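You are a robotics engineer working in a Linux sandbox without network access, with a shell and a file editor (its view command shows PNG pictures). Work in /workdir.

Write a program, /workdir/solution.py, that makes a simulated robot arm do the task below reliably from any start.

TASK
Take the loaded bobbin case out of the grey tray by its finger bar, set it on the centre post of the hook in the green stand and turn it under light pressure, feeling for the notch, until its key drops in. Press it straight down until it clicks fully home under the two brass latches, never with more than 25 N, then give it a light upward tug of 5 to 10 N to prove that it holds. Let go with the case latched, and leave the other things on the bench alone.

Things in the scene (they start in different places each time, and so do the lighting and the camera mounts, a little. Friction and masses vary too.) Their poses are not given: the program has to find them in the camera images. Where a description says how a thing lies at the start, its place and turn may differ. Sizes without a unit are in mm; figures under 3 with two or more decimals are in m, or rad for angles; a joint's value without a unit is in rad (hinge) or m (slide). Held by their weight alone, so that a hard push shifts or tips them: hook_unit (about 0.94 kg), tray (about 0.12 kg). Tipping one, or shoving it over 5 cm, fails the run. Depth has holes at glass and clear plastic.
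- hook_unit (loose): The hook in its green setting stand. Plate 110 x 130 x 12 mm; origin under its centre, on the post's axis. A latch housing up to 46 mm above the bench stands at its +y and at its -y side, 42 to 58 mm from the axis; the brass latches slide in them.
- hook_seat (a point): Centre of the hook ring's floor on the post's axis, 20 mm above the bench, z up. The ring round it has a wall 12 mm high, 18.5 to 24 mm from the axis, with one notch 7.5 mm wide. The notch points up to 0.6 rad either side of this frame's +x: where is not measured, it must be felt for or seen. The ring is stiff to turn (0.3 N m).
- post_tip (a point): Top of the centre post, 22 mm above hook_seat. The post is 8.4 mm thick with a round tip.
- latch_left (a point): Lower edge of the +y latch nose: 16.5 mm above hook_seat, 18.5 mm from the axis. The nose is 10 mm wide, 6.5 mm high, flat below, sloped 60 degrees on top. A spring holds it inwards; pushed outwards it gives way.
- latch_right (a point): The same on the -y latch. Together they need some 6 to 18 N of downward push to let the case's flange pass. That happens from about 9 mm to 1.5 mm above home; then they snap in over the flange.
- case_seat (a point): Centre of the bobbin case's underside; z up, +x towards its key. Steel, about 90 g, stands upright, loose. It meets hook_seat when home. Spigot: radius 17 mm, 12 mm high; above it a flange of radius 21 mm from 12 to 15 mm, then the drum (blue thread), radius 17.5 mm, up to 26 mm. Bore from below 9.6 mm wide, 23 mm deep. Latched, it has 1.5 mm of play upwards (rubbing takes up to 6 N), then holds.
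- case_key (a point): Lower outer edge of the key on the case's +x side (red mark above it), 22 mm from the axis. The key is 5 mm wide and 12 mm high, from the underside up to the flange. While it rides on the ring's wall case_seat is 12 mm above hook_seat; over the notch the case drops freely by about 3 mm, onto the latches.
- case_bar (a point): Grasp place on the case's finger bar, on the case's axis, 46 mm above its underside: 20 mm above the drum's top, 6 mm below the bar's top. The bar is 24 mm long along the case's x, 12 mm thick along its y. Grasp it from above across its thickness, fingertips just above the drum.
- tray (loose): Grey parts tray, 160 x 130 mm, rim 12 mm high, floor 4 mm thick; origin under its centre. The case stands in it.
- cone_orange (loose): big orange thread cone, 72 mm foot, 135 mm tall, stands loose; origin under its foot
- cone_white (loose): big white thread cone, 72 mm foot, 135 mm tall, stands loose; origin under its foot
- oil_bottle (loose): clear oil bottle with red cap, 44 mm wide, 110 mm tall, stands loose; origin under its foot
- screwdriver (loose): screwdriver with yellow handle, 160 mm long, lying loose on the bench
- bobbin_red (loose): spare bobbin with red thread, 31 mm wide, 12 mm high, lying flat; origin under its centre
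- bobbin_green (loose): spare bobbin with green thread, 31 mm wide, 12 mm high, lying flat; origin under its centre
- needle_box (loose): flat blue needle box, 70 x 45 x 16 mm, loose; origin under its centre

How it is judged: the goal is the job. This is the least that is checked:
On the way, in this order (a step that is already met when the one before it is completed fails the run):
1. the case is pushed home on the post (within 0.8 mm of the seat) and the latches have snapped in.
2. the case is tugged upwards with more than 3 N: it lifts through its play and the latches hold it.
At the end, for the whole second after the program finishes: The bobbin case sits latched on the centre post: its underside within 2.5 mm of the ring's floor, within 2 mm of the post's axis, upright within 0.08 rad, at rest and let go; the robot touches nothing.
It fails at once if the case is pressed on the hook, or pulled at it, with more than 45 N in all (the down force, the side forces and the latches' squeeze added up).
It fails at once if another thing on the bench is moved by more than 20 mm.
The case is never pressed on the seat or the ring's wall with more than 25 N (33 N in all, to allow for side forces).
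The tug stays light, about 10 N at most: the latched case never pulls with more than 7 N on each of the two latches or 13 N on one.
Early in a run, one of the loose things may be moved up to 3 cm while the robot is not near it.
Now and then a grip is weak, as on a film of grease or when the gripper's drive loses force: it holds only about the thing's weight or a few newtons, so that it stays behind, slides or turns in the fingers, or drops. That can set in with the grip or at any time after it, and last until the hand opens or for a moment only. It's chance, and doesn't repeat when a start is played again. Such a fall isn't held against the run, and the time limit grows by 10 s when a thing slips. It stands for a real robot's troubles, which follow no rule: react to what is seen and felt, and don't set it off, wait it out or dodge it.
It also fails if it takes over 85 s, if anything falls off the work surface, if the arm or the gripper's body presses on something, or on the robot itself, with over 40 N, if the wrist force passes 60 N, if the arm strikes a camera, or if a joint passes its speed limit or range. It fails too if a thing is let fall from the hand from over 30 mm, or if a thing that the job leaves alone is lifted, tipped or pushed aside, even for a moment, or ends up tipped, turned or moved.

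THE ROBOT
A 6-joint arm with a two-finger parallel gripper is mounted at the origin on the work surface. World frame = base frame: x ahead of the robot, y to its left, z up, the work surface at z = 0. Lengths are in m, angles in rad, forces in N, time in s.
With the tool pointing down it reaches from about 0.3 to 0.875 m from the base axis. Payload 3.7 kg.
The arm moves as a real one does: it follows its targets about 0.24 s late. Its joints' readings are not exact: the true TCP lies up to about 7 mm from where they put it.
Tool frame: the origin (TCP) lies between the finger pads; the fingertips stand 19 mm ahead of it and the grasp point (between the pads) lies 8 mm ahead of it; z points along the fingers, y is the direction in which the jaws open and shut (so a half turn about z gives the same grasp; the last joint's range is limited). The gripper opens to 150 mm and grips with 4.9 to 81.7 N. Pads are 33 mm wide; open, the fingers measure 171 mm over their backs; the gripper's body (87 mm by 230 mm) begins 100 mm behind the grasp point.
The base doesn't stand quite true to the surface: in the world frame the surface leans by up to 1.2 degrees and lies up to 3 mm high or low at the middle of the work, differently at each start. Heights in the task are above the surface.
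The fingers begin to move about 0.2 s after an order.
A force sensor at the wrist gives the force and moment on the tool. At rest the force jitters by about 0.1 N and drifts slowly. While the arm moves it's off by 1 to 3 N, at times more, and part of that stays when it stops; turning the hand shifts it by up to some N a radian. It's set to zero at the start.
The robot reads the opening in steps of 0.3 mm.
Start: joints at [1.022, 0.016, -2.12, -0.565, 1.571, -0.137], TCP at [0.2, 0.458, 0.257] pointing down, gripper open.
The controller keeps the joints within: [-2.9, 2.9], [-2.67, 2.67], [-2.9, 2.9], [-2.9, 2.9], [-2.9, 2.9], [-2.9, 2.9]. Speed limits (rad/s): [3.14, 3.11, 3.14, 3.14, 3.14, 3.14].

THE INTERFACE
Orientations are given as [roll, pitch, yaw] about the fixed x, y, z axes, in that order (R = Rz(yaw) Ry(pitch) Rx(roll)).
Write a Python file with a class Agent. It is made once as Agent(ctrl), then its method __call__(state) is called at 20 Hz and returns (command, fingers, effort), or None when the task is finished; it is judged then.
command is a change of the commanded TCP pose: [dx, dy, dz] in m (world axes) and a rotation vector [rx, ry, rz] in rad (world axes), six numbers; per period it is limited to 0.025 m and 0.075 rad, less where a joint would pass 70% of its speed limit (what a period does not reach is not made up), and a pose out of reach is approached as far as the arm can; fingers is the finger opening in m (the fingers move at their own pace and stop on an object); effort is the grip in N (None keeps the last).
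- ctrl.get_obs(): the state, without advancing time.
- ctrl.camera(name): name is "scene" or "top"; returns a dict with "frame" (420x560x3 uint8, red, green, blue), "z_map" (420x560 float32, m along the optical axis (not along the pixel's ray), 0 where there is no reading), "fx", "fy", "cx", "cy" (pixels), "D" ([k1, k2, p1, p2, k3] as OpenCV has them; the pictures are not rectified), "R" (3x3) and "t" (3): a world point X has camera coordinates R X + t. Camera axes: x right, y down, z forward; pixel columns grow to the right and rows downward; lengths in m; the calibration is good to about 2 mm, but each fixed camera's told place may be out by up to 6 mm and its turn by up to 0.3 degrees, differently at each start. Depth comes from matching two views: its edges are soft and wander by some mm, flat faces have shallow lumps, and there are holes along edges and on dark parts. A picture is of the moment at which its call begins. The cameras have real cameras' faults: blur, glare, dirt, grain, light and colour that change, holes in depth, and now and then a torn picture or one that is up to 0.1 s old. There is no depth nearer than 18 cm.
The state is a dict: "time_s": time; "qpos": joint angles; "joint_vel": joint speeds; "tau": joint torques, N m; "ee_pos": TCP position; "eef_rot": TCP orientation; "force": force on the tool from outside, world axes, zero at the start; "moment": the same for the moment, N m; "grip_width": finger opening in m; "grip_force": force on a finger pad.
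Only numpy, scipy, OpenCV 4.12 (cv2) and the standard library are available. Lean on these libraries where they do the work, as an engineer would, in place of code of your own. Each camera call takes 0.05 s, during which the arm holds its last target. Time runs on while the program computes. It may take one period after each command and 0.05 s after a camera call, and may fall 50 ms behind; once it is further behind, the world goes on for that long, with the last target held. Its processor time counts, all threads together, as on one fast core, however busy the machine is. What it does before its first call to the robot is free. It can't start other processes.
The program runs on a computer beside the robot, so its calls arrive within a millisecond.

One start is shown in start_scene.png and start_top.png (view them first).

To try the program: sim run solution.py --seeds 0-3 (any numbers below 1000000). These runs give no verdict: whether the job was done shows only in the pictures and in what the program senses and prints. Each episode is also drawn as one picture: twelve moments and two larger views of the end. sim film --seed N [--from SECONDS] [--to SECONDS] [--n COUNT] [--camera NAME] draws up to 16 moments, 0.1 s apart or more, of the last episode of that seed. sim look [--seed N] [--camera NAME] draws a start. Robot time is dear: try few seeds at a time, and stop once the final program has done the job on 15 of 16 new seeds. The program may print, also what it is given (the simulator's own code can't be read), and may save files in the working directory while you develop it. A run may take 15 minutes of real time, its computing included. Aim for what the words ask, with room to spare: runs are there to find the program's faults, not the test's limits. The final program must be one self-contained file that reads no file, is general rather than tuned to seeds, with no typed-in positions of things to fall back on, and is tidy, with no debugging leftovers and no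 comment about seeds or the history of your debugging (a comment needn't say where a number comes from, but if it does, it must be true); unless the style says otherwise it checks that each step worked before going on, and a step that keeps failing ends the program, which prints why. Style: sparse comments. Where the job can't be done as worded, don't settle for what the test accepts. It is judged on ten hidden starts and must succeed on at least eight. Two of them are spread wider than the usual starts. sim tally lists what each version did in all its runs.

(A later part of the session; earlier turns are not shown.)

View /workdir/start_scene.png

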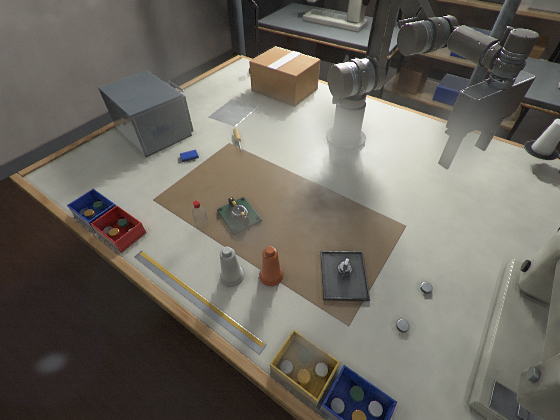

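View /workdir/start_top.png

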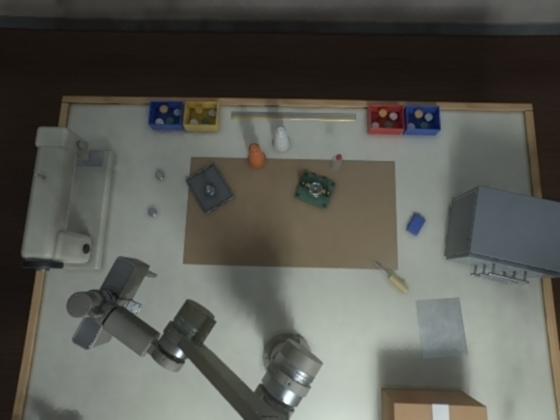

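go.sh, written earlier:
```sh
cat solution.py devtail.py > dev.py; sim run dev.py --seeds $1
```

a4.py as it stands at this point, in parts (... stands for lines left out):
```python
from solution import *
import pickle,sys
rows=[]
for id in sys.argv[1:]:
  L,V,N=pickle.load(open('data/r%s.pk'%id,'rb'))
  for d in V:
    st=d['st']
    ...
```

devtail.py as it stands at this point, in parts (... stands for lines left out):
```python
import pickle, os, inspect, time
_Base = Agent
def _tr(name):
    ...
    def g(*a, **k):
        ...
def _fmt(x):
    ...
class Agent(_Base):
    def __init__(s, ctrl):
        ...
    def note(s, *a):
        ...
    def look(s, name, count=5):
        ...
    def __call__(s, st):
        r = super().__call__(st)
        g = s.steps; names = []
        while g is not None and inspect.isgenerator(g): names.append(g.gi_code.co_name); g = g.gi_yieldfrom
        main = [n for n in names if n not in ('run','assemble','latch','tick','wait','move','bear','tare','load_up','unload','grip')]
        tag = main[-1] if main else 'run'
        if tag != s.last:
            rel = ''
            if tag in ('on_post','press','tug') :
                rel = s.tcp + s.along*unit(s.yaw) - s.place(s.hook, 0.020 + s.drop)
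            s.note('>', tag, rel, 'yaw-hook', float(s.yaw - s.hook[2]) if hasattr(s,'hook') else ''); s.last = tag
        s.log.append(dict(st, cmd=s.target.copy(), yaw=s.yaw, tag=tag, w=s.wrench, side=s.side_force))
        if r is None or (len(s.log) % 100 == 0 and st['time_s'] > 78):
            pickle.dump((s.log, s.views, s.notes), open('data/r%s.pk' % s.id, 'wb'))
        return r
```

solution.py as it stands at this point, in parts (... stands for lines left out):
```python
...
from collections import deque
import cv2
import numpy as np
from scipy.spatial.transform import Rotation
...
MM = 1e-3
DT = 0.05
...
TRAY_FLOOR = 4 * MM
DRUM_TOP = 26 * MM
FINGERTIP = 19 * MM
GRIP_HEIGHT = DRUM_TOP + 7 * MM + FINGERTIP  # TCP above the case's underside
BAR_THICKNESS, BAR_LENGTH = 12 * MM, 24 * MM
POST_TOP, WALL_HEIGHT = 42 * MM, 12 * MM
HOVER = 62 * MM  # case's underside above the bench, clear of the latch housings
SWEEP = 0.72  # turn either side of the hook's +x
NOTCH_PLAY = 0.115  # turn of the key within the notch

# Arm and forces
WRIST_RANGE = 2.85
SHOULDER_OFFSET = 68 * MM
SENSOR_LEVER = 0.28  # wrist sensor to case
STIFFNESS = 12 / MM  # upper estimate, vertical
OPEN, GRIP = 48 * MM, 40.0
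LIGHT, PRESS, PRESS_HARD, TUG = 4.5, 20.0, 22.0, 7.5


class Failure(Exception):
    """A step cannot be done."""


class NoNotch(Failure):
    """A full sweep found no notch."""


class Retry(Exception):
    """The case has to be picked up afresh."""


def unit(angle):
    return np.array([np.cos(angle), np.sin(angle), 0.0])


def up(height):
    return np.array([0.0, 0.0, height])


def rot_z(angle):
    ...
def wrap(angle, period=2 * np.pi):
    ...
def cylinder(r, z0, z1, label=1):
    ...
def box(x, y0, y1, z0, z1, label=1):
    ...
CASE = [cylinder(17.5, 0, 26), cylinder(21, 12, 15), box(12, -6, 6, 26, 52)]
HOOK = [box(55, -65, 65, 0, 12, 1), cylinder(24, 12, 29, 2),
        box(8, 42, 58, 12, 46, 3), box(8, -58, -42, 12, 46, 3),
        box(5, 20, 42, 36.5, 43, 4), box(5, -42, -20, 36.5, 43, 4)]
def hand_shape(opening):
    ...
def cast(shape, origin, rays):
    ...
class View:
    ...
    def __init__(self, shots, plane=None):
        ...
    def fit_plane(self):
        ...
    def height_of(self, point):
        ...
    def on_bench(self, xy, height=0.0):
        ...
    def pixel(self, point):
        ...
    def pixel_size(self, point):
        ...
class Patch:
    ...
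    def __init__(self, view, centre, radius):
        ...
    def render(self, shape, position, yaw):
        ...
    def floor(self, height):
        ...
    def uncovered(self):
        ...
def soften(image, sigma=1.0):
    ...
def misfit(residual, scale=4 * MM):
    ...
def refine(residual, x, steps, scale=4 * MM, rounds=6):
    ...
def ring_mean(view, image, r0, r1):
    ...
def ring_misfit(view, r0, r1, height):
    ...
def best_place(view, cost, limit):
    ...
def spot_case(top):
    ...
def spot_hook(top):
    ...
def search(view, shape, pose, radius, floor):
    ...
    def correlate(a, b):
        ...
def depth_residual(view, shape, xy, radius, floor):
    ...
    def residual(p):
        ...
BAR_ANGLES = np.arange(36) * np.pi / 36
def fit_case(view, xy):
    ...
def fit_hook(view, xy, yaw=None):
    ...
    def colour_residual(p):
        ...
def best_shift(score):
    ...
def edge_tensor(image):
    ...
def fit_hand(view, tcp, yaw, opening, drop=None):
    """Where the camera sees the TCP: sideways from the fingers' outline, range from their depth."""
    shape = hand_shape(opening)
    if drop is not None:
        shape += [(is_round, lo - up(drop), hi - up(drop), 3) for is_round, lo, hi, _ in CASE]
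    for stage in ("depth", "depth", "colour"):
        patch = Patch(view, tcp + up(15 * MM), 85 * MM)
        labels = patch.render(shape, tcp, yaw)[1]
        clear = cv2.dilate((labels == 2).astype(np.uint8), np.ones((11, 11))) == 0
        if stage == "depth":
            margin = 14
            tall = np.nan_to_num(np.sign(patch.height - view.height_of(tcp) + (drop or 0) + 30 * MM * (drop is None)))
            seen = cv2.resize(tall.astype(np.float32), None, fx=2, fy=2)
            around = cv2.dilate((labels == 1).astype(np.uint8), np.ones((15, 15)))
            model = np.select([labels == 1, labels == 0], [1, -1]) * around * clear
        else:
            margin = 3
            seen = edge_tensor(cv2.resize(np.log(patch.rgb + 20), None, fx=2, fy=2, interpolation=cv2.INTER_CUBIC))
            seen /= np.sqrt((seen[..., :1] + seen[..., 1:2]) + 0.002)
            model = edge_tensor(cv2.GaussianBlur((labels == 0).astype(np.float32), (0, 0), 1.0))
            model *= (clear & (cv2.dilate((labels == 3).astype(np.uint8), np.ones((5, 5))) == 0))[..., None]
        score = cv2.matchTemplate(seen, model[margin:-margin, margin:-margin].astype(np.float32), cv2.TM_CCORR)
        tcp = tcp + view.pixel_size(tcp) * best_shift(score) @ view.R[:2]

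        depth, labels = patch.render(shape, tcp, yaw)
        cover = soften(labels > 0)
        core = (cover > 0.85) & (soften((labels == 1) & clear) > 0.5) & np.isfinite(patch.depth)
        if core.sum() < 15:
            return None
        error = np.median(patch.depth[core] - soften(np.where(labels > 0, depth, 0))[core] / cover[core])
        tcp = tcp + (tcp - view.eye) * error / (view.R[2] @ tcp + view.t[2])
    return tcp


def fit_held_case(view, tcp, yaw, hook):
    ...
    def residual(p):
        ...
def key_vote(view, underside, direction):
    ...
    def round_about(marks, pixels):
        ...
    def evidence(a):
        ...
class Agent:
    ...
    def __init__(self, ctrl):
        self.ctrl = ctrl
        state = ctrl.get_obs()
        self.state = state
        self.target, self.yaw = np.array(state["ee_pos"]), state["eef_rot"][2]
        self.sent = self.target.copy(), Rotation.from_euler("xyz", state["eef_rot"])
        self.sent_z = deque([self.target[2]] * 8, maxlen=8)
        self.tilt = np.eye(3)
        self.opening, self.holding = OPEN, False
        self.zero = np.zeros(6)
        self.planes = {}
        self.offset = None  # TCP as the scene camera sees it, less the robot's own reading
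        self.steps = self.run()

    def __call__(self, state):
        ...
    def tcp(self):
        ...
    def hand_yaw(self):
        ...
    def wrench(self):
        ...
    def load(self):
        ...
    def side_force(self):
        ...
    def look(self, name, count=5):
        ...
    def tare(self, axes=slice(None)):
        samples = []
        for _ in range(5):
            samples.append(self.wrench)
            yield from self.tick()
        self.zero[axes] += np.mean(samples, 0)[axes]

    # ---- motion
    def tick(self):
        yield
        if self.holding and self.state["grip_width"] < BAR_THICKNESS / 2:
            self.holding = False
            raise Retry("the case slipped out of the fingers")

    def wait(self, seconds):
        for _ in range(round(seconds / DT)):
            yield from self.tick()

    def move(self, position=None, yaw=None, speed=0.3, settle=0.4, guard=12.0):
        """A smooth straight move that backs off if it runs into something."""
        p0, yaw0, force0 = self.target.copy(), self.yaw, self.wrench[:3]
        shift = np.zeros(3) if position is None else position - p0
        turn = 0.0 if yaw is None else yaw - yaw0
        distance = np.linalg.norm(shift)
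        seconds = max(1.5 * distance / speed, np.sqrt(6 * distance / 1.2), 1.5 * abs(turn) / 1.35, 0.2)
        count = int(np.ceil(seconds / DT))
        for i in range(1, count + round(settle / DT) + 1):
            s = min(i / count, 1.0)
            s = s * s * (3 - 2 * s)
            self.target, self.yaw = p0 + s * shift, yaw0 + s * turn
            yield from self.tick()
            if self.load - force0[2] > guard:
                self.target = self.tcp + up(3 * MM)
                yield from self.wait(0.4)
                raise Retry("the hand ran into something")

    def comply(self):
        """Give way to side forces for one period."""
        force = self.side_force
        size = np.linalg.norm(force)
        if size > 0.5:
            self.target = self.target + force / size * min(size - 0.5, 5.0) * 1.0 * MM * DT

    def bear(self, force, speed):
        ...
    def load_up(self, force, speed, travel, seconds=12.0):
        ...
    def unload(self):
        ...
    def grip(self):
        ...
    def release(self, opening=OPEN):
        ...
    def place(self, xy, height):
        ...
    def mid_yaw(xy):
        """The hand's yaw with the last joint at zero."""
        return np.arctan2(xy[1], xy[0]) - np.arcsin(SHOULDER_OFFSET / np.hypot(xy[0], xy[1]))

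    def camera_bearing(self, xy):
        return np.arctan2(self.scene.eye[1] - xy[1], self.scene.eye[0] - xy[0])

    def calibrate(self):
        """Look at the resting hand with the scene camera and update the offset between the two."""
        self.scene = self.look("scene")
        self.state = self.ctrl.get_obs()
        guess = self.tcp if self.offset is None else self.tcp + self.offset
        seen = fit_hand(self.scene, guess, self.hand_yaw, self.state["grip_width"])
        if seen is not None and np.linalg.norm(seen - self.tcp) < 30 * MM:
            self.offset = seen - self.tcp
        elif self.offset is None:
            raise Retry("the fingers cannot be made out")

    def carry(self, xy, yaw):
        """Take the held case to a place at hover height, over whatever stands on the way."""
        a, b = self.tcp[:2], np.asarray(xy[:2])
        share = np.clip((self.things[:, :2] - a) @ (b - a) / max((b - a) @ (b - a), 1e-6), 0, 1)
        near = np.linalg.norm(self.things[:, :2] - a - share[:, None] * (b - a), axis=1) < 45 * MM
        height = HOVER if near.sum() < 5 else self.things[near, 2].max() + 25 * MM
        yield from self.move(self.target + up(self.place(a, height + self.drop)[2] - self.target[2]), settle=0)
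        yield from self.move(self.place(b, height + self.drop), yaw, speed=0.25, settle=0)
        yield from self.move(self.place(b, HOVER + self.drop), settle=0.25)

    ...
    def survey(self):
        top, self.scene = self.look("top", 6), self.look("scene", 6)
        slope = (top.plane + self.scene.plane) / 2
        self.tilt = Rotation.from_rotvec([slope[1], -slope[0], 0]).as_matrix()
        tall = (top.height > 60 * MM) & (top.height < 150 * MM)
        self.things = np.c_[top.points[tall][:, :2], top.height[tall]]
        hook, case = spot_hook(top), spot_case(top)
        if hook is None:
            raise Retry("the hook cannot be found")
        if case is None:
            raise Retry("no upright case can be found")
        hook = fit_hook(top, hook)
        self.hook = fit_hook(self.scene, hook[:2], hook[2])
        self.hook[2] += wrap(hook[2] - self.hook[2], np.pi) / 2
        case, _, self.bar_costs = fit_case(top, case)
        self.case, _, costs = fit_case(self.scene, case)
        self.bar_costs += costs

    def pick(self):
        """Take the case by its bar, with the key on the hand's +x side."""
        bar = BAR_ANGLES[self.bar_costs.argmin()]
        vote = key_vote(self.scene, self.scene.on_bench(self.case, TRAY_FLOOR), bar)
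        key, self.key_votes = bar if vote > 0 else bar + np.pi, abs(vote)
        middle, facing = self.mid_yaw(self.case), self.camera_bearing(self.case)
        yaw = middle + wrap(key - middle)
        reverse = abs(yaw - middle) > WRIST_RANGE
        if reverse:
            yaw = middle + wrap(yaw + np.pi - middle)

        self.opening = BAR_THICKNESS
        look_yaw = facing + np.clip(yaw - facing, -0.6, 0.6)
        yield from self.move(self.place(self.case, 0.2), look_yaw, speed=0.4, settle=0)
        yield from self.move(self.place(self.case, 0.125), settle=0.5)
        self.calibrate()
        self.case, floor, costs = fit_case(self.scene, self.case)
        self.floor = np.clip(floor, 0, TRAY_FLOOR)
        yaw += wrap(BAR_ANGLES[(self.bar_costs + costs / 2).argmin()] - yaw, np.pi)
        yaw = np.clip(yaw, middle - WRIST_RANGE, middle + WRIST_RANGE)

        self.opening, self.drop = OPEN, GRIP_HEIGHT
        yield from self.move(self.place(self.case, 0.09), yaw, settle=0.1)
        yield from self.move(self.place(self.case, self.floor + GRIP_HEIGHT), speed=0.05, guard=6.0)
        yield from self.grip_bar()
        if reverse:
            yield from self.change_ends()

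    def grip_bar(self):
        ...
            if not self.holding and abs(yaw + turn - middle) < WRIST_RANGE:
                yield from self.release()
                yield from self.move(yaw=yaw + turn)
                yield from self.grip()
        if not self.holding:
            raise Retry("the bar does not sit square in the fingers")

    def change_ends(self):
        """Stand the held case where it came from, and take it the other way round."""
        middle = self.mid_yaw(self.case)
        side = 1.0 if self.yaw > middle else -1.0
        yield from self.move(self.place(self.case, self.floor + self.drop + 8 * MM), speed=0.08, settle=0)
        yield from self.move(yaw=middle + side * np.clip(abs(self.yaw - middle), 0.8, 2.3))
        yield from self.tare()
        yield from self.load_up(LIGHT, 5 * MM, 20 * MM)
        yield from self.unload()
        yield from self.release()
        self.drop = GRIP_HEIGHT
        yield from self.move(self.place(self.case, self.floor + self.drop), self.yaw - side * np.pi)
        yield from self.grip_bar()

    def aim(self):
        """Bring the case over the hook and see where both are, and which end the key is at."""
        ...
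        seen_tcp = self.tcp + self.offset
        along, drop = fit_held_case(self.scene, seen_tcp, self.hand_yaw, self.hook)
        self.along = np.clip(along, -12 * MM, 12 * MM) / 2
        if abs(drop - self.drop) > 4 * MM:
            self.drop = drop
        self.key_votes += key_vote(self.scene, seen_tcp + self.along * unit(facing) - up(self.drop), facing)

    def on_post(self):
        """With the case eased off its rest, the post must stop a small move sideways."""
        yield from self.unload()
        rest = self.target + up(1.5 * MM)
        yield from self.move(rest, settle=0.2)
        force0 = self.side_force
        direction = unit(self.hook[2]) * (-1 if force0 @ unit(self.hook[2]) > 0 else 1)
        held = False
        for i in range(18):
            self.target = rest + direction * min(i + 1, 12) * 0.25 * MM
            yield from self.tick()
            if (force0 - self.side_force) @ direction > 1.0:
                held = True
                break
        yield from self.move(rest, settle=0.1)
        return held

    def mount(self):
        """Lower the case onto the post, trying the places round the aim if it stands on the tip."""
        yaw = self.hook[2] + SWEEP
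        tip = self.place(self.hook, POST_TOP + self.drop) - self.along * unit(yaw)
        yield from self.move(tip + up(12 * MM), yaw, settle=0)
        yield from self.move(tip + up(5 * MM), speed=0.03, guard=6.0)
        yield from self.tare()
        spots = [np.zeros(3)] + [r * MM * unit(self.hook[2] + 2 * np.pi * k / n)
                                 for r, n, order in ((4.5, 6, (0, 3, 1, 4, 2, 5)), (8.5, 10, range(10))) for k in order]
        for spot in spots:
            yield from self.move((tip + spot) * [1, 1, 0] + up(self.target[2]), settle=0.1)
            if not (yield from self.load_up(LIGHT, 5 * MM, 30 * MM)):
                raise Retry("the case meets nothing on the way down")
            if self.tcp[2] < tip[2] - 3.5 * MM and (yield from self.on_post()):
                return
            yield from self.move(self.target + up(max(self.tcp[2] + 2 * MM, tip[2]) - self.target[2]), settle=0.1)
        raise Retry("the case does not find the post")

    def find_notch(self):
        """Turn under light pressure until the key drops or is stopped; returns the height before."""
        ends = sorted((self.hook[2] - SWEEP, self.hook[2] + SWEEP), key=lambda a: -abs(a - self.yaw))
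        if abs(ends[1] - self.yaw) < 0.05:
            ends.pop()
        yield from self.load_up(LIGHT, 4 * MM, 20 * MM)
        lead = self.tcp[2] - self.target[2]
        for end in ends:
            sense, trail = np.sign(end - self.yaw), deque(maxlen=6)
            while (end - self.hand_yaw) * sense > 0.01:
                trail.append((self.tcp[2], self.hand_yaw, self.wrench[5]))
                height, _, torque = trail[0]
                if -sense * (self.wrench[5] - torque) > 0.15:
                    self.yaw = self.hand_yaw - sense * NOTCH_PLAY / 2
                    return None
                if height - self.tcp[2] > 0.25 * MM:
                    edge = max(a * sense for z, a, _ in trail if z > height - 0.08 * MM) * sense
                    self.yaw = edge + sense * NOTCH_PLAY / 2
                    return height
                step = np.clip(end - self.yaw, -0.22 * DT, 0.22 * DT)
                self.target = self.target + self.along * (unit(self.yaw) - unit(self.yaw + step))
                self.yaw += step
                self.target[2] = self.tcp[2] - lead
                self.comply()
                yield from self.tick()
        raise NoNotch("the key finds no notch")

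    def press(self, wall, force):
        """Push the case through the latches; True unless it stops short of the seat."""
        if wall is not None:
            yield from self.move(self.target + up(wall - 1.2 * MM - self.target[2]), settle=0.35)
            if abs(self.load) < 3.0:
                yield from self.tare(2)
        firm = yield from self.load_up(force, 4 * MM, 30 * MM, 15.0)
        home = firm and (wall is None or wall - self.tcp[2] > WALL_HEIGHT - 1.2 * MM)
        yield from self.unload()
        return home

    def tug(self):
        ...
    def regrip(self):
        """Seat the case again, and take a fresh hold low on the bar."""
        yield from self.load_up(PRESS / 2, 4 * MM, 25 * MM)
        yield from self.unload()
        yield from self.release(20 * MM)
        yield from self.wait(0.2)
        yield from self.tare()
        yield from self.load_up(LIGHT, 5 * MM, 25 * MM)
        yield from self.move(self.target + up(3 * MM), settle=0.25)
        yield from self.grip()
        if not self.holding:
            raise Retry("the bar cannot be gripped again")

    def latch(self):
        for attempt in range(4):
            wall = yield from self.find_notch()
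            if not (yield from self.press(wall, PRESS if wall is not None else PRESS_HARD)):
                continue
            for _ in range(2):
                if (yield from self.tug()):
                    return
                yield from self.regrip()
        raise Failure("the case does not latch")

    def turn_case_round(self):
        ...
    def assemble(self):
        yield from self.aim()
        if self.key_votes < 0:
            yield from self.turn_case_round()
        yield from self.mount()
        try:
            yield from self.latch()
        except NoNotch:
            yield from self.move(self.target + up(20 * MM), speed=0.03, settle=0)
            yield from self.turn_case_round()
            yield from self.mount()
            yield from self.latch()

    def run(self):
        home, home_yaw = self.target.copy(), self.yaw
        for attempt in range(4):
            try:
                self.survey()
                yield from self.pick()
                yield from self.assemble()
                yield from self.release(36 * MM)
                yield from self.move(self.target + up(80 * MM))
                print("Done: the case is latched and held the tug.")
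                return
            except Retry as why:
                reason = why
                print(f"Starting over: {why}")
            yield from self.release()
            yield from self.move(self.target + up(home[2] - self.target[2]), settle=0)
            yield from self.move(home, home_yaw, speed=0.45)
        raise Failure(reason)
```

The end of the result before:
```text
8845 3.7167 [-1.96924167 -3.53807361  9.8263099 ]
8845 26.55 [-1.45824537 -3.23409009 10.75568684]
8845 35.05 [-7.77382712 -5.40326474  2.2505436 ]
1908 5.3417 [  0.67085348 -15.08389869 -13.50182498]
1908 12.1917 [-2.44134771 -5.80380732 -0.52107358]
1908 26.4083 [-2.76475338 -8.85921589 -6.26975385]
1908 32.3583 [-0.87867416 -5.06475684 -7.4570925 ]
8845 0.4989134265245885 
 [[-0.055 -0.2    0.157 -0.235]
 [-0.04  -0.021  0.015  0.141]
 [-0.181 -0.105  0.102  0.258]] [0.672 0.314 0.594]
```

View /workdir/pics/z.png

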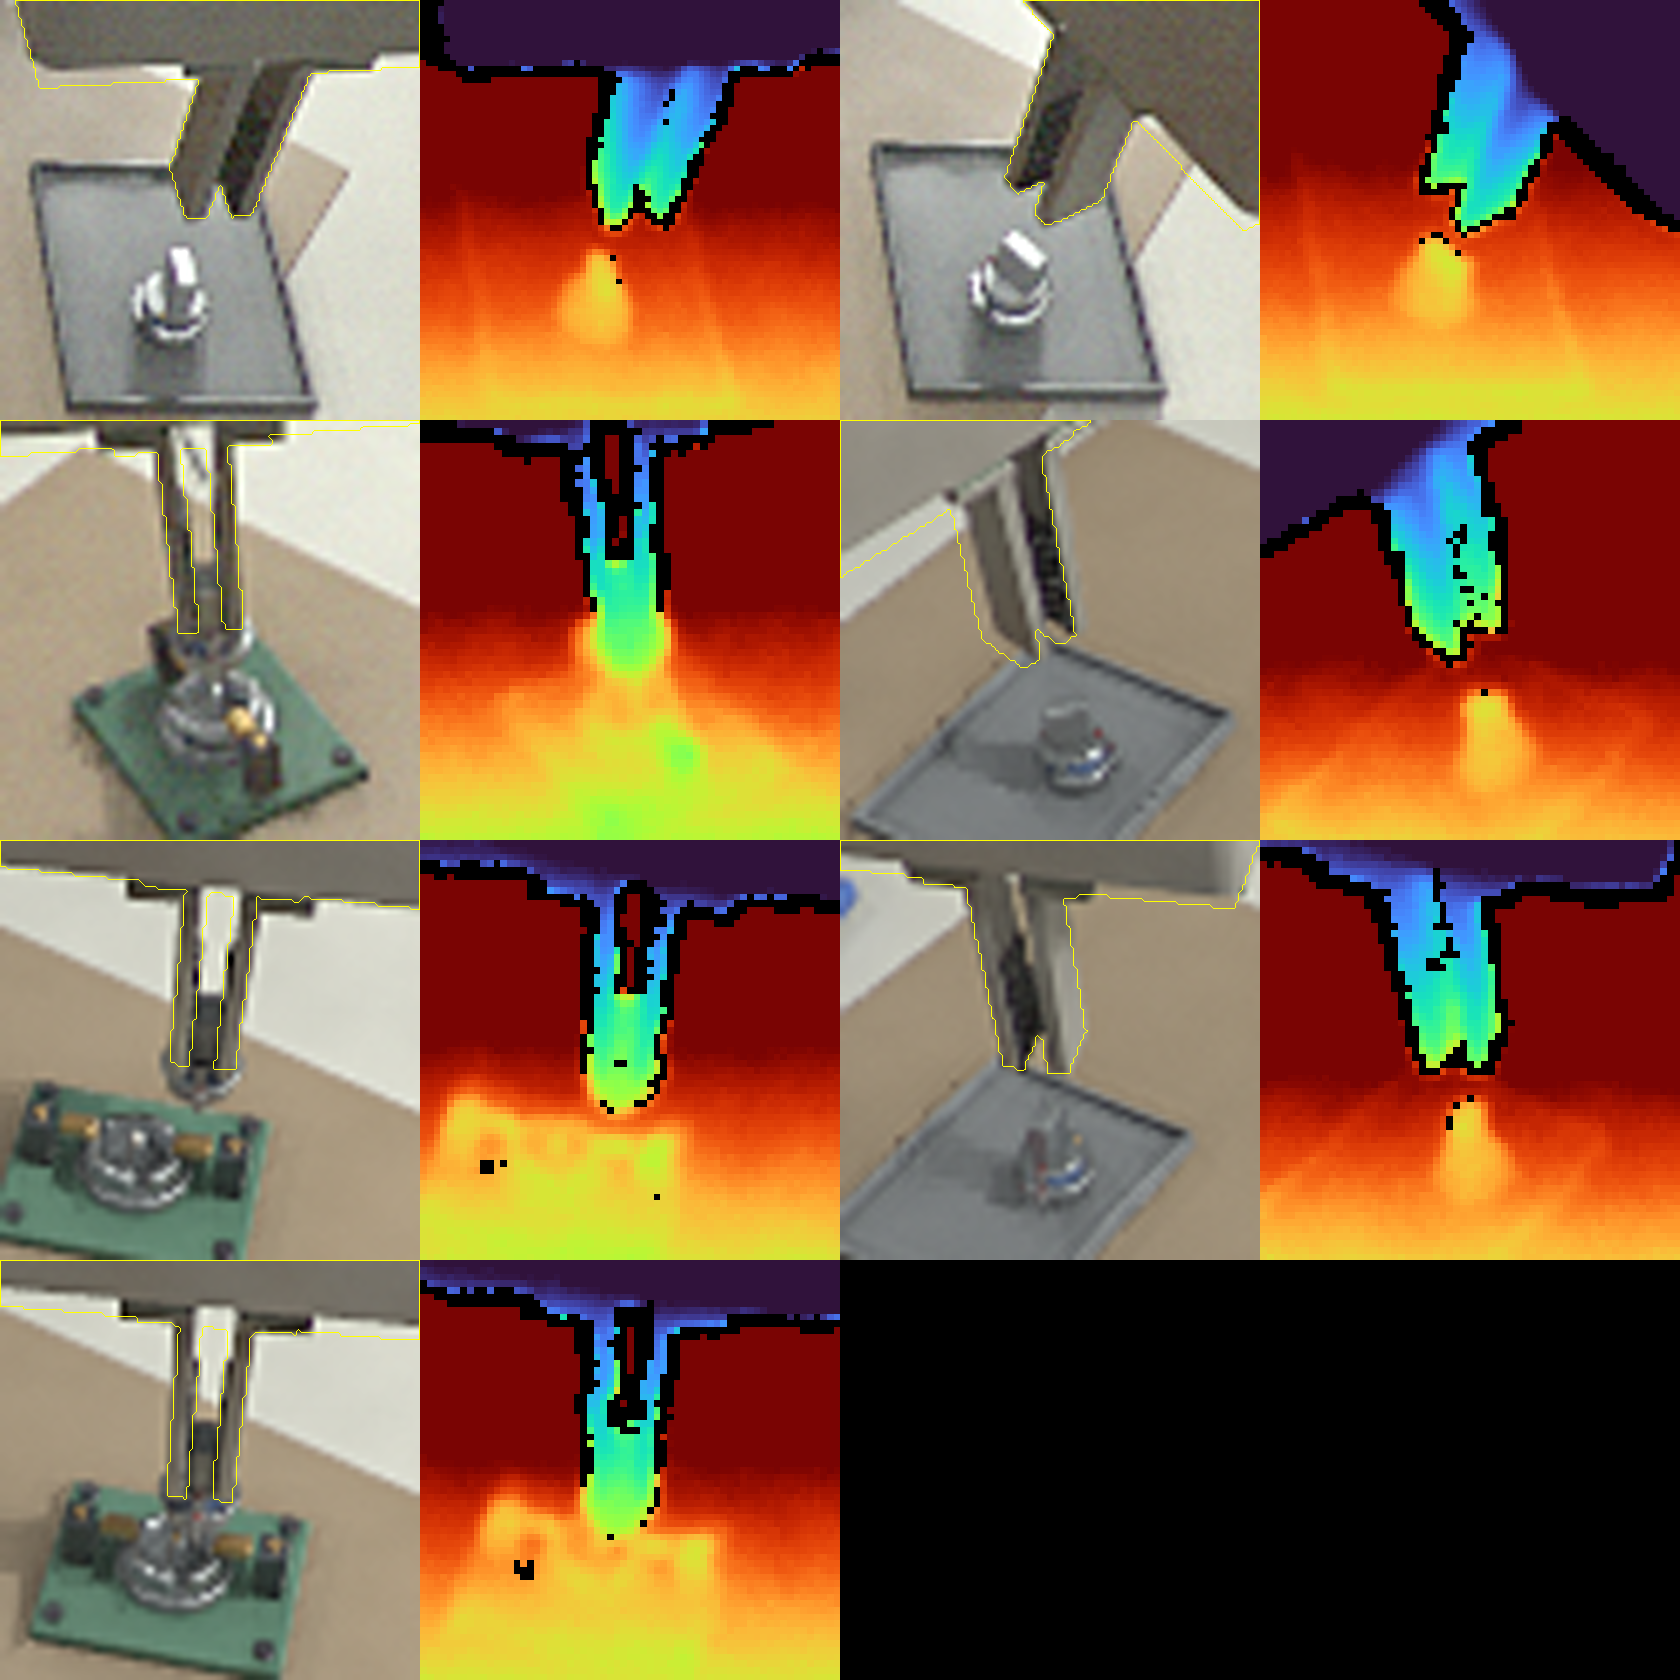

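```bash
cd /workdir; python3 - <<'E'
s=open('solution.py').read()
a=s.index("            tall = np.nan_to_num(np.sign"); b=s.index("            around = cv2.dilate")
s=s[:a]+'''            # Depth has a rim of holes round the fingers, so their readings are grown by a pixel.
            tall = patch.height > view.height_of(tcp) - (40 * MM if drop is None else drop)
            tall = cv2.dilate(tall.astype(np.uint8), cv2.getStructuringElement(cv2.MORPH_CROSS, (3, 3)))
            seen = cv2.resize(2 * tall.astype(np.float32) - 1, None, fx=2, fy=2)
'''+s[b:]
open('solution.py','w').write(s)
open('soldbg.py','w').write(s.replace("        tcp = tcp + (tcp - view.eye) * error / (view.R[2] @ tcp + view.t[2])\n","        tcp = tcp + (tcp - view.eye) * error / (view.R[2] @ tcp + view.t[2]); print('   ',stage,((tcp-t0)*1e3).round(1),core.sum())\n").replace("    shape = hand_shape(opening)\n","    shape = hand_shape(opening); t0=tcp\n"))
E
sed 's/from solution/from soldbg/' a4.py > a4d.py; python3 a4d.py 8845 1908
python3 - <<'E'
import pickle,numpy as np
from scipy.spatial.transform import Rotation as R
np.set_printoptions(suppress=True,precision=2,linewidth=160)
L,V,N=pickle.load(open('/workdir/data/r8845.pk','rb'))
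r0=None
for l in L[::4]:
    if 53.5<l['time_s']<62.5:
        r=R.from_euler('xyz',l['eef_rot']); r0=r0 or r
        print(round(l['time_s'],1),l['ee_pos']*1e3,(l['cmd']-l['ee_pos'])*1e3,(r*r0.inv()).as_rotvec()*1e3,l['w'],l['side'][:2])
E
```

```text
    depth [-2.1 -3.2  3.8] 230
    depth [-2.  -3.6  4.1] 259
    colour [-2.  -3.4  9.4] 247
8845 3.7167 [-1.97560178 -3.43430985  9.43183993]
    depth [-1.1 -4.7  3.8] 224
    depth [-1.1 -4.6  4.8] 230
    colour [-1.4 -3.3  9.8] 218
8845 26.55 [-1.42745125 -3.27661591  9.80503236]
    depth [-7.4 -6.8  9.8] 45
    depth [-8.7 -7.6  7.5] 49
    colour [-8.9 -6.5  6.1] 48
8845 35.05 [-8.86129596 -6.45984158  6.1343203 ]
    depth [-2.  -8.6 -6.9] 216
    depth [-2.  -8.7 -7.8] 218
    colour [  0.8 -14.8 -12.8] 189
1908 5.3417 [  0.8082074  -14.8198692  -12.83154622]
    depth [-2.1 -6.2  1.3] 70
    depth [-1.6 -6.3 -1.9] 74
    colour [-2.3 -5.9  0.9] 68
1908 12.1917 [-2.30888096 -5.87580739  0.87212282]
    depth [-1.2 -9.5 -5.1] 217
    depth [-1.5 -9.5 -6.2] 215
    colour [-2.8 -8.9 -5.9] 205
1908 26.4083 [-2.84673732 -8.86523883 -5.89063231]
    depth [-0.3 -5.9 -2.5] 77
    depth [-0.4 -5.5  0.7] 72
    colour [-0.8 -5.1 -7. ] 81
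1908 32.3583 [-0.80458748 -5.06647367 -6.95161627]
53.6 [ 470.73 -164.59   77.97] [ 0.7  -0.36  0.34] [0. 0. 0.] [-2.06 -3.18 -0.2  -0.32  0.49 -0.06] [-1.74 -1.16]
53.8 [ 471.1  -164.65   78.17] [ 0.27 -0.34 -0.06] [ 0.13 -0.78  0.5 ] [-1.65 -3.27 -0.18 -0.31  0.42 -0.05] [-1.5  -1.12]
54.0 [ 471.4  -164.76   78.39] [-0.26 -0.39 -1.08] [-0.19 -1.81  0.69] [-2.07 -3.07 -0.03 -0.27  0.44 -0.05] [-1.59 -0.96]
54.2 [ 471.78 -164.8    78.09] [-0.89 -0.39 -1.57] [-0.21 -2.88  1.08] [-2.2  -2.31  0.91 -0.03  0.49 -0.06] [-1.74 -0.11]
54.4 [ 471.76 -164.8    77.4 ] [-1.04 -0.38 -1.69] [-0.25 -3.31  1.39] [-1.2  -1.87  1.01  0.06  0.24 -0.05] [-0.86  0.24]
54.6 [ 471.53 -164.76   76.64] [-0.83 -0.32 -1.73] [ 0.19 -3.66  1.17] [ 0.2  -0.8   2.03  0.31 -0.1  -0.03] [0.35 1.14]
54.8 [ 471.35 -164.71   75.76] [-0.5  -0.15 -1.64] [ 0.43 -3.48  1.04] [ 0.95 -0.45  2.4   0.39 -0.28 -0.03] [0.99 1.43]
55.0 [ 471.34 -164.79   75.  ] [-0.33  0.17 -1.69] [ 0.15 -3.5   1.03] [ 1.15 -0.36  3.72  0.46 -0.37 -0.03] [1.31 1.69]
55.2 [ 471.39 -164.85   74.22] [-0.12  0.56 -1.71] [-0.01 -3.46  0.36] [ 1.51  0.26  5.08  0.63 -0.45 -0.03] [1.6  2.31]
55.4 [ 471.26 -164.95   73.31] [ 0.23  1.03 -1.59] [-0.62 -2.65 -0.34] [ 1.74 -0.56  4.24  0.38 -0.52 -0.03] [1.84 1.41]
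55.6 [ 470.95 -164.48   71.96] [ 0.79  0.61 -1.04] [-0.89 -0.73 -0.16] [ 0.97 -2.53  1.25 -0.13 -0.35 -0.04] [ 1.23 -0.44]
55.8 [ 471.02 -164.29   71.13] [ 0.7   0.27 -1.01] [-1.28 -0.24 -0.04] [-1.2  -3.66  1.43 -0.46  0.23 -0.07] [-0.82 -1.61]
56.0 [ 470.88 -163.6    69.85] [ 0.8  -0.56 -0.54] [0.55 0.54 0.32] [-0.87 -3.14 -2.42 -0.21  0.03 -0.05] [-0.09 -0.77]
56.2 [ 471.39 -163.89   69.65] [ 0.09 -0.4  -1.13] [-0.4  -1.13  0.33] [-2.12 -3.32 -0.08 -0.33  0.42 -0.06] [-1.5  -1.16]
56.4 [ 471.76 -164.08   69.2 ] [-0.5  -0.38 -1.48] [-0.93 -2.11  0.79] [-1.53 -3.48  0.49 -0.37  0.39 -0.05] [-1.4 -1.3]
56.6 [ 471.64 -163.96   68.37] [-0.59 -0.7  -1.46] [-0.7  -2.18  1.4 ] [-1.7  -3.74  2.15 -0.39  0.43 -0.05] [-1.56 -1.35]
56.8 [ 472.04 -164.38   68.29] [-1.55 -0.23 -2.1 ] [-0.86 -4.54  1.14] [-3.79 -2.06 10.07  0.24  1.   -0.04] [-3.6   0.99]
57.0 [ 472.31 -164.52   68.27] [-2.59  0.26 -2.31] [-1.28 -6.73  1.31] [-4.69 -0.8  15.11  0.59  1.27 -0.03] [-4.6   2.33]
57.2 [ 472.21 -164.49   68.28] [-3.07  0.56 -2.85] [-1.79 -8.21  1.31] [-2.12 -1.32 13.93  0.35  0.65 -0.06] [-2.36  1.44]
57.4 [ 472.14 -164.44   68.3 ] [-3.27  0.69 -3.14] [-2.47 -9.69  1.33] [-1.34 -1.9  15.46  0.26  0.44 -0.05] [-1.63  1.14]
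57.6 [ 472.09 -164.43   68.3 ] [-3.47  0.87 -3.33] [ -3.   -10.69   1.31] [-1.23 -1.78 17.23  0.27  0.45 -0.05] [-1.67  1.18]
57.8 [ 472.07 -164.41   68.31] [-3.67  1.01 -3.5 ] [ -3.38 -11.43   1.33] [-1.12 -2.   17.81  0.23  0.37 -0.05] [-1.38  1.06]
58.0 [ 472.02 -164.39   68.31] [-3.76  1.11 -3.64] [ -3.66 -11.98   1.31] [-0.11 -2.2  18.12  0.16  0.23 -0.06] [-0.9   0.83]
58.2 [ 472.   -164.38   68.31] [-3.84  1.19 -3.73] [ -3.89 -12.44   1.31] [-0.46 -2.25 18.7   0.16  0.21 -0.05] [-0.82  0.81]
58.4 [ 471.98 -164.37   68.31] [-3.9   1.26 -3.  ] [ -4.05 -12.74   1.31] [-0.04 -2.18 18.94  0.12  0.14 -0.06] [-0.58  0.69]
58.6 [ 471.97 -164.37   68.31] [-3.91  1.28 -2.  ] [ -4.06 -12.73   1.3 ] [-0.03 -2.31 19.11  0.1   0.1  -0.06] [-0.43  0.62]
58.8 [ 471.5  -164.14   68.37] [-3.29  0.96 -1.17] [ -3.31 -11.21   1.3 ] [ 1.44 -3.57 12.16 -0.27 -0.36 -0.02] [ 1.24 -0.8 ]
59.0 [ 470.8  -163.72   68.4 ] [-2.21  0.36 -0.84] [-1.94 -8.92  1.32] [ 2.66 -3.6   6.82 -0.38 -0.69 -0.02] [ 2.43 -1.27]
59.2 [ 470.34 -163.49   68.38] [-1.35 -0.1  -0.34] [-1.15 -7.37  1.31] [ 2.53 -3.72  6.21 -0.4  -0.68 -0.02] [ 2.42 -1.34]
59.4 [ 469.94 -163.29   68.36] [-0.55 -0.52  0.1 ] [-0.03 -5.18  1.3 ] [ 2.6  -3.38  5.84 -0.36 -0.69 -0.02] [ 2.43 -1.19]
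59.6 [ 469.49 -163.19   68.34] [ 0.3  -0.72  0.37] [ 0.7  -2.73  1.33] [ 2.62 -2.71  4.12 -0.12 -0.69 -0.02] [ 2.44 -0.38]
59.8 [ 469.37 -163.23   68.35] [ 0.78 -0.68  0.48] [ 1.06 -1.27  0.96] [ 2.02 -1.73  2.07  0.08 -0.6  -0.02] [2.13 0.31]
60.0 [ 469.44 -163.36   68.37] [ 0.95 -0.46  0.72] [ 1.05 -0.5   0.61] [ 1.2  -1.1   0.61  0.24 -0.37 -0.02] [1.3  0.85]
60.2 [ 469.75 -163.67   68.71] [ 0.76 -0.05  0.88] [ 0.4  -0.64  0.19] [ 0.76 -1.17 -0.23  0.2  -0.22 -0.02] [0.78 0.72]
60.4 [ 469.94 -163.76   69.25] [0.6  0.18 0.84] [ 0.3  -0.87 -0.11] [-0.1  -0.28 -0.41  0.44 -0.   -0.02] [0.01 1.55]
60.6 [ 470.15 -163.71   69.84] [0.38 0.21 0.55] [-0.21 -1.01  0.1 ] [ 0.24 -2.01 -3.14  0.03 -0.14 -0.01] [0.5  0.05]
60.8 [ 469.98 -163.5    69.94] [ 0.59 -0.04  0.52] [-0.08 -0.23  0.21] [ 0.2  -2.92 -5.97 -0.14 -0.09 -0.02] [ 0.33 -0.59]
61.0 [ 469.96 -163.32   70.05] [ 0.61 -0.23  0.4 ] [-0.01 -0.11  0.48] [ 0.06 -2.57 -7.37 -0.07 -0.03 -0.03] [ 0.15 -0.34]
61.2 [ 470.17 -163.25   70.24] [ 0.4  -0.29 -0.33] [ 0.11 -0.69  0.63] [-0.48 -2.42 -8.09 -0.03  0.03 -0.01] [-0.07 -0.23]
61.4 [ 470.24 -163.24   70.28] [ 0.33 -0.29 -0.97] [ 0.16 -0.84  0.64] [-0.48 -2.51 -8.26 -0.06  0.03 -0.01] [-0.08 -0.33]
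61.6 [ 470.77 -163.47   70.31] [-0.2  -0.06 -1.66] [-0.58 -2.59  0.63] [-0.38 -2.45 -8.47 -0.06  0.04 -0.02] [-0.1  -0.34]
61.8 [ 471.21 -163.66   69.85] [-0.66  0.15 -1.3 ] [-1.04 -3.77  0.62] [-0.93 -1.55 -3.2   0.1   0.21 -0.04] [-0.75  0.33]
62.0 [ 471.4  -163.73   69.67] [-0.88  0.23 -1.12] [-1.21 -4.26  0.63] [-1.68 -0.91  0.45  0.26  0.39 -0.03] [-1.4   0.93]
62.2 [ 471.51 -163.81   69.62] [-0.99  0.31 -1.07] [-1.4  -4.54  0.62] [-0.22 -2.37  0.95 -0.09  0.01 -0.02] [-0.05 -0.31]
62.4 [ 471.44 -163.77   69.44] [-0.92  0.27  4.21] [-1.24 -4.23  0.62] [-0.02 -2.43  1.29 -0.1   0.   -0.02] [-0.01 -0.35]
```

```bash
cd /workdir; python3 - <<'E'
s=open('solution.py').read()
def rep(a,b):
    global s
    assert s.count(a)==1,a
    s=s.replace(a,b)
def cut(a,b,new):
    global s
    i=s.index(a); j=s.index(b,i); s=s[:i]+new+s[j:]
rep('''        tcp = tcp + view.pixel_size(tcp) * best_shift(score) @ view.R[:2]
''','''        shift = best_shift(score)
        if stage == "colour" and abs(shift).max() > 1.45:
            break
        tcp = tcp + view.pixel_size(tcp) * shift @ view.R[:2]
''')
rep("margin = 3\n","margin = 4\n")
rep('''OPEN, GRIP =''','''SAG = 0.16 * MM  # the arm's outward give per newton of vertical load
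INNER_REACH = 0.36
OPEN, GRIP =''')
rep("STIFFNESS = 12 / MM","STIFFNESS = 11 / MM")
rep("= 4.5, 20.0, 22.0, 7.5","= 5.0, 20.0, 22.0, 7.5")
rep('''class Retry(Exception):
    """The case has to be picked up afresh."""
''','''class Retry(Exception):
    """The job has to be taken up afresh."""


class Dropped(Retry):
    """The case has left the fingers."""
''')
rep('''            raise Retry("the case slipped out''','''            raise Dropped("the case slipped out''')
rep('''        self.zero = np.zeros(6)
''','''        self.zero, self.steady_load = np.zeros(6), 0.0
''')
rep('''        self.zero[axes] += np.mean(samples, 0)[axes]
''','''        self.zero[axes] += np.mean(samples, 0)[axes]
        self.steady_load = 0.0
''')
cut("        distance = np.linalg.norm(shift)\n","            yield from self.tick()\n            if self.load - force0",'''        swing = self.mid_yaw(p0 + shift) - self.mid_yaw(p0)
        cruise = max(np.linalg.norm(shift) / speed, abs(turn) / 1.4, abs(turn - swing) / 1.7, DT)
        pace = np.convolve(np.ones(int(np.ceil(cruise / DT))), np.ones(int(np.clip(cruise / DT, 2, 8))))
        inner = min(INNER_REACH, np.hypot(*p0[:2]), np.hypot(*(p0 + shift)[:2]))
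        for s in np.r_[np.cumsum(pace) / pace.sum(), np.ones(round(settle / DT))]:
            self.target, self.yaw = p0 + s * shift, yaw0 + s * turn
            self.target[:2] *= max(1.0, inner / np.hypot(*self.target[:2]))
''')
cut("    def comply(","    def grip(",'''    def comply(self):
        """For one period, give way to side forces and make up for the arm's sag."""
        force = self.side_force
        size = np.linalg.norm(force)
        if size > 0.5:
            self.target = self.target + force / size * min(size - 0.5, 5.0) * MM * DT
        change = 0.3 * (self.load - self.steady_load)
        self.steady_load += change
        self.target = self.target - SAG * change * unit(np.arctan2(self.target[1], self.target[0]))

    def bear(self, force, speed):
        """One period towards a vertical load (negative pulls), allowing for the arm's lag."""
        if force > 0 and self.load < 1.2:
            force = max(force, 12.0)
        goal = np.mean(self.sent_z) - (force - self.load) / STIFFNESS
        self.target = self.target + self.tilt[:, 2] * np.clip(goal - self.target[2], -speed * DT, speed * DT)
        self.comply()
        yield from self.tick()

    def load_up(self, force, speed=5 * MM, travel=25 * MM):
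        """Press until the hand rests under the force; False if it meets nothing that firm."""
        start, heights, loads = self.tcp[2], deque(maxlen=8), deque(maxlen=4)
        for _ in range(round(15 / DT)):
            yield from self.bear(force, speed)
            heights.append(self.tcp[2])
            loads.append(self.load)
            if start - self.tcp[2] > travel:
                break
            if len(heights) == 8 and np.ptp(heights) < 0.1 * MM and np.mean(loads) > force - 1.2:
                return True
        return False

    def unload(self):
        for _ in range(40):
            if abs(self.load) < 1.5:
                break
            yield from self.bear(-3.0 if self.load > 0 else 1.0, 8 * MM)

''')
cut("    def calibrate(","    def carry(",'''    def calibrate(self):
        """Look at the resting hand with the scene camera and update the offset between the two."""
        self.scene = self.look("scene")
        self.state = self.ctrl.get_obs()
        guess = self.tcp if self.offset is None else self.tcp + self.offset
        seen = fit_hand(self.scene, guess, self.hand_yaw, self.state["grip_width"], self.drop if self.holding else None)
        if seen is not None and np.linalg.norm(seen - self.tcp) < 30 * MM:
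            # The held case hides the fingertips, which are what gives the height.
            self.offset = np.r_[(seen - self.tcp)[:2], self.offset[2]] if self.holding else seen - self.tcp
        elif self.offset is None:
            raise Retry("the fingers cannot be made out")

''')
rep('''        yield from self.move(self.target + up(self.place(a, height + self.drop)[2] - self.target[2]), settle=0)
''','''        yield from self.rise(self.place(a, height + self.drop)[2], speed=0.12, settle=0)
''')
rep('''    def comply(self):''','''    def rise(self, z, **how):
        yield from self.move(np.r_[self.target[:2], z], **how)

    def comply(self):''')
rep("        yield from self.move(self.place(b, HOVER + self.drop), settle=0.25)\n","        yield from self.move(self.place(b, HOVER + self.drop), speed=0.12, settle=0.3)\n")
rep('''        self.bar_costs += costs

''','''        self.bar_costs += costs
        self.key = BAR_ANGLES[self.bar_costs.argmin()]
        self.key_votes = key_vote(self.scene, self.scene.on_bench(self.case, TRAY_FLOOR), self.key)
        if self.key_votes < 0:
            self.key, self.key_votes = self.key + np.pi, -self.key_votes

    def expect_under_hand(self):
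        """A case that left the fingers is looked for first below them, turned as it was held."""
        self.case, self.key = (self.tcp + self.offset)[:2], self.hand_yaw
        self.bar_costs = np.sin(BAR_ANGLES - self.key) ** 2

''')
cut("        bar = BAR_ANGLES[self.bar_costs.argmin()]\n        vote","        middle, facing =","")
rep("yaw = middle + wrap(key - middle)","yaw = middle + wrap(self.key - middle)")
rep("reverse = abs(yaw - middle) > WRIST_RANGE\n","reverse = abs(yaw - middle) > WRIST_RANGE + 0.1\n")
rep('''        look_yaw = facing + np.clip(yaw - facing, -0.6, 0.6)
        yield from self.move(self.place(self.case, 0.2), look_yaw, speed=0.4, settle=0)
''','''        look_yaw = facing + (LOOK_ANGLE if yaw > facing else -LOOK_ANGLE)
        if np.linalg.norm(self.tcp[:2] - self.case) > 0.05:
            yield from self.move(self.place(self.case, 0.19), look_yaw, speed=0.4, settle=0)
''')
rep("self.place(self.case, 0.125), settle=0.5)","self.place(self.case, 0.125), look_yaw, speed=0.15, settle=0.5)")
rep("NOTCH_PLAY =","LOOK_ANGLE = 0.55  # turn from the camera at which it sees two faces of each finger\nNOTCH_PLAY =")
rep("yaw, settle=0.1)\n        yield from self.move(self.place(self.case, self.floor + GRIP_HEIGHT), speed=0.05, guard=6.0)","yaw, speed=0.12, settle=0.1)\n        yield from self.move(self.place(self.case, self.floor + GRIP_HEIGHT), speed=0.035, guard=6.0)")
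cut("    def change_ends(","    def on_post(",'''    def set_down(self, yaw):
        """Stand the held case where it came from and let go."""
        yield from self.move(self.place(self.case, self.floor + self.drop + 15 * MM), yaw, speed=0.1, settle=0)
        yield from self.move(self.place(self.case, self.floor + self.drop + 4 * MM), speed=0.025)
        yield from self.tare()
        yield from self.load_up(LIGHT)
        yield from self.release()
        self.drop = GRIP_HEIGHT

    def change_ends(self):
        middle = self.mid_yaw(self.case)
        side = 1.0 if self.yaw > middle else -1.0
        yield from self.rise(max(self.target[2], self.place(self.case, self.floor + self.drop + 5 * MM)[2]), settle=0)
        yield from self.set_down(middle + side * np.clip(abs(self.yaw - middle), 0.6, 2.5))
        yield from self.move(self.place(self.case, self.floor + self.drop), self.yaw - side * np.pi)
        yield from self.grip_bar()

    def aim(self):
        """Bring the case over the hook and see where both are, and which end the key is at."""
        facing = self.camera_bearing(self.hook)
        yaw = facing + (LOOK_ANGLE if facing < self.hook[2] + SWEEP else -LOOK_ANGLE)
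        yield from self.carry(self.hook, yaw)
        self.calibrate()
        self.hook[:] = fit_hook(self.scene, self.hook[:2], self.hook[2])
        seen_tcp = self.tcp + self.offset
        along, drop = fit_held_case(self.scene, seen_tcp, yaw, self.hook)
        self.key_votes += key_vote(self.scene, seen_tcp + along * unit(yaw) - up(drop), yaw)
        self.along = along if abs(along) > 6 * MM else along / 2
        self.drop = drop if abs(drop - self.drop) > 5 * MM else (drop + self.drop) / 2

''')
rep('''        rest = self.target + up(1.5 * MM)
''','''        rest = np.r_[self.target[:2], self.tcp[2] + 1.5 * MM]
''')
rep('''        yield from self.move(tip + up(12 * MM), yaw, settle=0)
        yield from self.move(tip + up(5 * MM), speed=0.03, guard=6.0)
''','''        yield from self.move(tip + up(15 * MM), yaw, speed=0.1, settle=0)
        yield from self.move(tip + up(4 * MM), speed=0.02, guard=10.0)
''')
rep('''            yield from self.move((tip + spot) * [1, 1, 0] + up(self.target[2]), settle=0.1)
            if not (yield from self.load_up(LIGHT, 5 * MM, 30 * MM)):''','''            yield from self.move(np.r_[(tip + spot)[:2], self.target[2]], speed=0.03, settle=0.1)
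            self.steady_load = 0.0
            if not (yield from self.load_up(LIGHT, travel=30 * MM)):''')
rep("yield from self.move(self.target + up(max(self.tcp[2] + 2 * MM, tip[2]) - self.target[2]), settle=0.1)","yield from self.rise(max(self.tcp[2] + 2 * MM, tip[2]), speed=0.03, settle=0.1)")
rep('''        yield from self.load_up(LIGHT, 4 * MM, 20 * MM)
        lead = self.tcp[2] - self.target[2]
''','''        yield from self.load_up(LIGHT)
''')
rep('''                self.target[2] = self.tcp[2] - lead
                self.comply()
                yield from self.tick()
''','''                yield from self.bear(LIGHT, 4 * MM)
''')
rep("yield from self.move(self.target + up(wall - 1.2 * MM - self.target[2]), settle=0.35)","yield from self.rise(wall - 1.2 * MM, settle=0.35)")
rep("self.load_up(force, 4 * MM, 30 * MM, 15.0)","self.load_up(force, 4 * MM, 30 * MM)")
rep('''        yield from self.unload()
        return held

    def regrip(self):
        """Seat the case again, and take a fresh hold low on the bar."""
        yield from self.load_up(PRESS / 2, 4 * MM, 25 * MM)
        yield from self.unload()
''','''        yield from self.load_up(LIGHT)
        yield from self.unload()
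        return held

    def regrip(self):
        """Take a fresh hold, feeling for the drum's top with the fingertips."""
''')
rep("        yield from self.load_up(LIGHT, 5 * MM, 25 * MM)\n        yield from self.move(self.target + up(3 * MM), settle=0.25)","        yield from self.load_up(LIGHT)\n        yield from self.unload()\n        yield from self.rise(self.tcp[2] + 3 * MM, settle=0.25)")
rep("        for attempt in range(4):\n            wall","        for _ in range(4):\n            wall")
rep("yield from self.move(self.target + up(20 * MM), speed=0.03, settle=0)","yield from self.rise(self.target[2] + 20 * MM, speed=0.03, settle=0)")
s=s[:s.index("    def run(")]+'''    def run(self):
        home, home_yaw = self.target.copy(), self.yaw
        trouble = None
        for _ in range(5):
            try:
                if isinstance(trouble, Dropped):
                    self.expect_under_hand()
                    yield from self.release()
                    yield from self.rise(max(self.target[2], self.place(self.case, 0.1)[2]), speed=0.15, settle=0)
                else:
                    if self.holding:
                        yield from self.carry(self.case, self.yaw)
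                        yield from self.set_down(self.yaw)
                    if trouble:
                        yield from self.release()
                        yield from self.rise(home[2], settle=0)
                        yield from self.move(home, home_yaw, speed=0.45)
                    self.survey()
                yield from self.pick()
                yield from self.assemble()
                yield from self.release(36 * MM)
                yield from self.rise(self.target[2] + 80 * MM, speed=0.12)
                print("Done: the case is latched and held the tug.")
                return
            except Retry as why:
                trouble = why
                print(f"Trying again: {why}")
        raise Failure(trouble)
'''
open('solution.py','w').write(s)
E
sed -i "s/'unload','grip')/'unload','grip','rise')/" devtail.py; sh go.sh 1-3
```

```text
seed 1: ran (82.8 s, 0.75 s of it while the program computed)
  peaks (forces smoothed over 0.04 s; joint_speed as a share of its limit): {'wrist_N': 19.77, 'joint_speed': 0.45}
  printed:
    ID 1908
    0.0 fit_hook [425.6, 109.2, 356.0]
    0.0 fit_hook [429.6, 99.5, 350.3]
    0.0 fit_case [573.7, -198.1] 3.1
    0.0 fit_case [577.2, -208.0] 3.3
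    0.0 key_vote 108.8
    0.0 > pick  yaw-hook 806.7
    5.0 fit_hand [-3.4, -9.0, -9.5]
    5.0 fit_case [576.3, -208.5] 3.9
    7.9 > grip_bar  yaw-hook 2003.1
    8.5 > carry  yaw-hook 2003.1
    11.8 fit_hand [3.2, 4.1, -6.9]
    11.8 fit_hook [452.4, 89.0, 350.9]
    11.8 fit_held_case [-0.5, 54.8]
    11.8 key_vote 67.7
    11.8 > mount  yaw-hook 646.5
    27.9 > on_post [-0.8, -0.4, -0.8] yaw-hook 720.0
    29.7 > mount  yaw-hook 720.0
    34.3 > on_post [4.7, 1.7, 11.8] yaw-hook 720.0
    36.2 > mount  yaw-hook 720.0
    43.3 > on_post [-3.3, -0.5, -0.8] yaw-hook 720.0
    44.5 > find_notch  yaw-hook 720.0
    47.8 > press [-3.2, 1.1, -1.5] yaw-hook 319.0
    52.4 > find_notch  yaw-hook 319.0
    65.3 > run  yaw-hook 720.0
    66.3 > carry  yaw-hook 720.0
    68.9 > change_ends  yaw-hook -9.2
    69.0 > set_down  yaw-hook -9.2
    Trying again: the hand ran into something
    70.6 > carry  yaw-hook -9.2
    71.7 > set_down  yaw-hook -9.2
    Trying again: the hand ran into something
    73.3 > carry  yaw-hook -9.2
    74.4 > set_down  yaw-hook -9.2
    Trying again: the hand ran into something
    76.0 > carry  yaw-hook -9.2
    77.1 > set_down  yaw-hook -9.2
    Trying again: the hand ran into something
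    78.7 > carry  yaw-hook -9.2
    79.8 > set_down  yaw-hook -9.2
    Trying again: the hand ran into something
    Stopped: the hand ran into something
    81.4 > run  yaw-hook -9.2
seed 2: ran (37.65 s, 0.7 s of it while the program computed)
  peaks (forces smoothed over 0.04 s; joint_speed as a share of its limit): {'wrist_N': 18.04, 'joint_speed': 0.44}
  printed:
    ID 8051
    0.0 fit_hook [576.0, -265.1, -334.5]
    0.0 fit_hook [567.7, -260.7, -317.8]
    0.0 fit_case [571.1, 239.3] 2.6
    0.0 fit_case [559.1, 244.0] 2.4
    0.0 key_vote 103.7
    0.0 > pick  yaw-hook 1483.6
    4.1 fit_hand [-1.1, -0.5, -0.6]
    4.1 fit_case [559.9, 244.5] 2.8
    8.0 > grip_bar  yaw-hook 3380.5
    8.6 > carry  yaw-hook 3380.5
    12.5 fit_hand [-0.3, -0.8, -40.2]
    12.5 fit_hook [581.4, -250.7, -328.0]
    12.5 fit_held_case [-0.5, 54.5]
    12.5 key_vote 17.6
    12.5 > mount  yaw-hook 679.9
    18.4 > on_post [1.6, -0.8, 11.9] yaw-hook 720.0
    20.1 > find_notch  yaw-hook 720.0
    24.1 > press [1.4, 0.5, 11.6] yaw-hook 252.0
    31.1 > tug [-0.1, 1.3, 0.4] yaw-hook 252.0
    34.5 > release  yaw-hook 252.0
    34.9 > run  yaw-hook 252.0
    Done: the case is latched and held the tug.
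seed 3: ran (37.44 s, 0.74 s of it while the program computed)
  peaks (forces smoothed over 0.04 s; joint_speed as a share of its limit): {'wrist_N': 18.44, 'joint_speed': 0.43}
  printed:
    ID 8571
    0.0 fit_hook [527.5, 145.4, 65.7]
    0.0 fit_hook [530.8, 151.8, 83.8]
    0.0 fit_case [449.5, -266.4] 2.6
    0.0 fit_case [452.4, -261.2] 1.9
    0.0 key_vote -83.1
    0.0 > pick  yaw-hook 1081.4
    5.0 fit_hand [-0.8, -5.2, 2.2]
    5.0 fit_case [452.2, -261.4] 2.0
    8.2 > grip_bar  yaw-hook -1034.7
    8.8 > carry  yaw-hook -1034.7
    12.3 fit_hand [4.5, 1.4, -27.6]
    12.3 fit_hook [551.5, 143.5, 78.2]
    12.3 fit_held_case [0.0, 50.1]
    12.3 key_vote 140.4
    12.3 > mount  yaw-hook 917.6
    18.6 > on_post [-0.8, -0.2, 11.9] yaw-hook 720.0
    20.1 > find_notch  yaw-hook 720.0
    23.9 > press [-1.0, 0.1, 11.4] yaw-hook 130.9
    30.7 > tug [-1.8, -1.0, 0.1] yaw-hook 130.9
    34.2 > release  yaw-hook 130.9
    34.7 > run  yaw-hook 130.9
    Done: the case is latched and held the tug.
seed 1 drawn, picture: /workdir/pics/film_16_1.png
seed 2 drawn, picture: /workdir/pics/film_16_2.png
seed 3 drawn, picture: /workdir/pics/film_16_3.png
3 run
```

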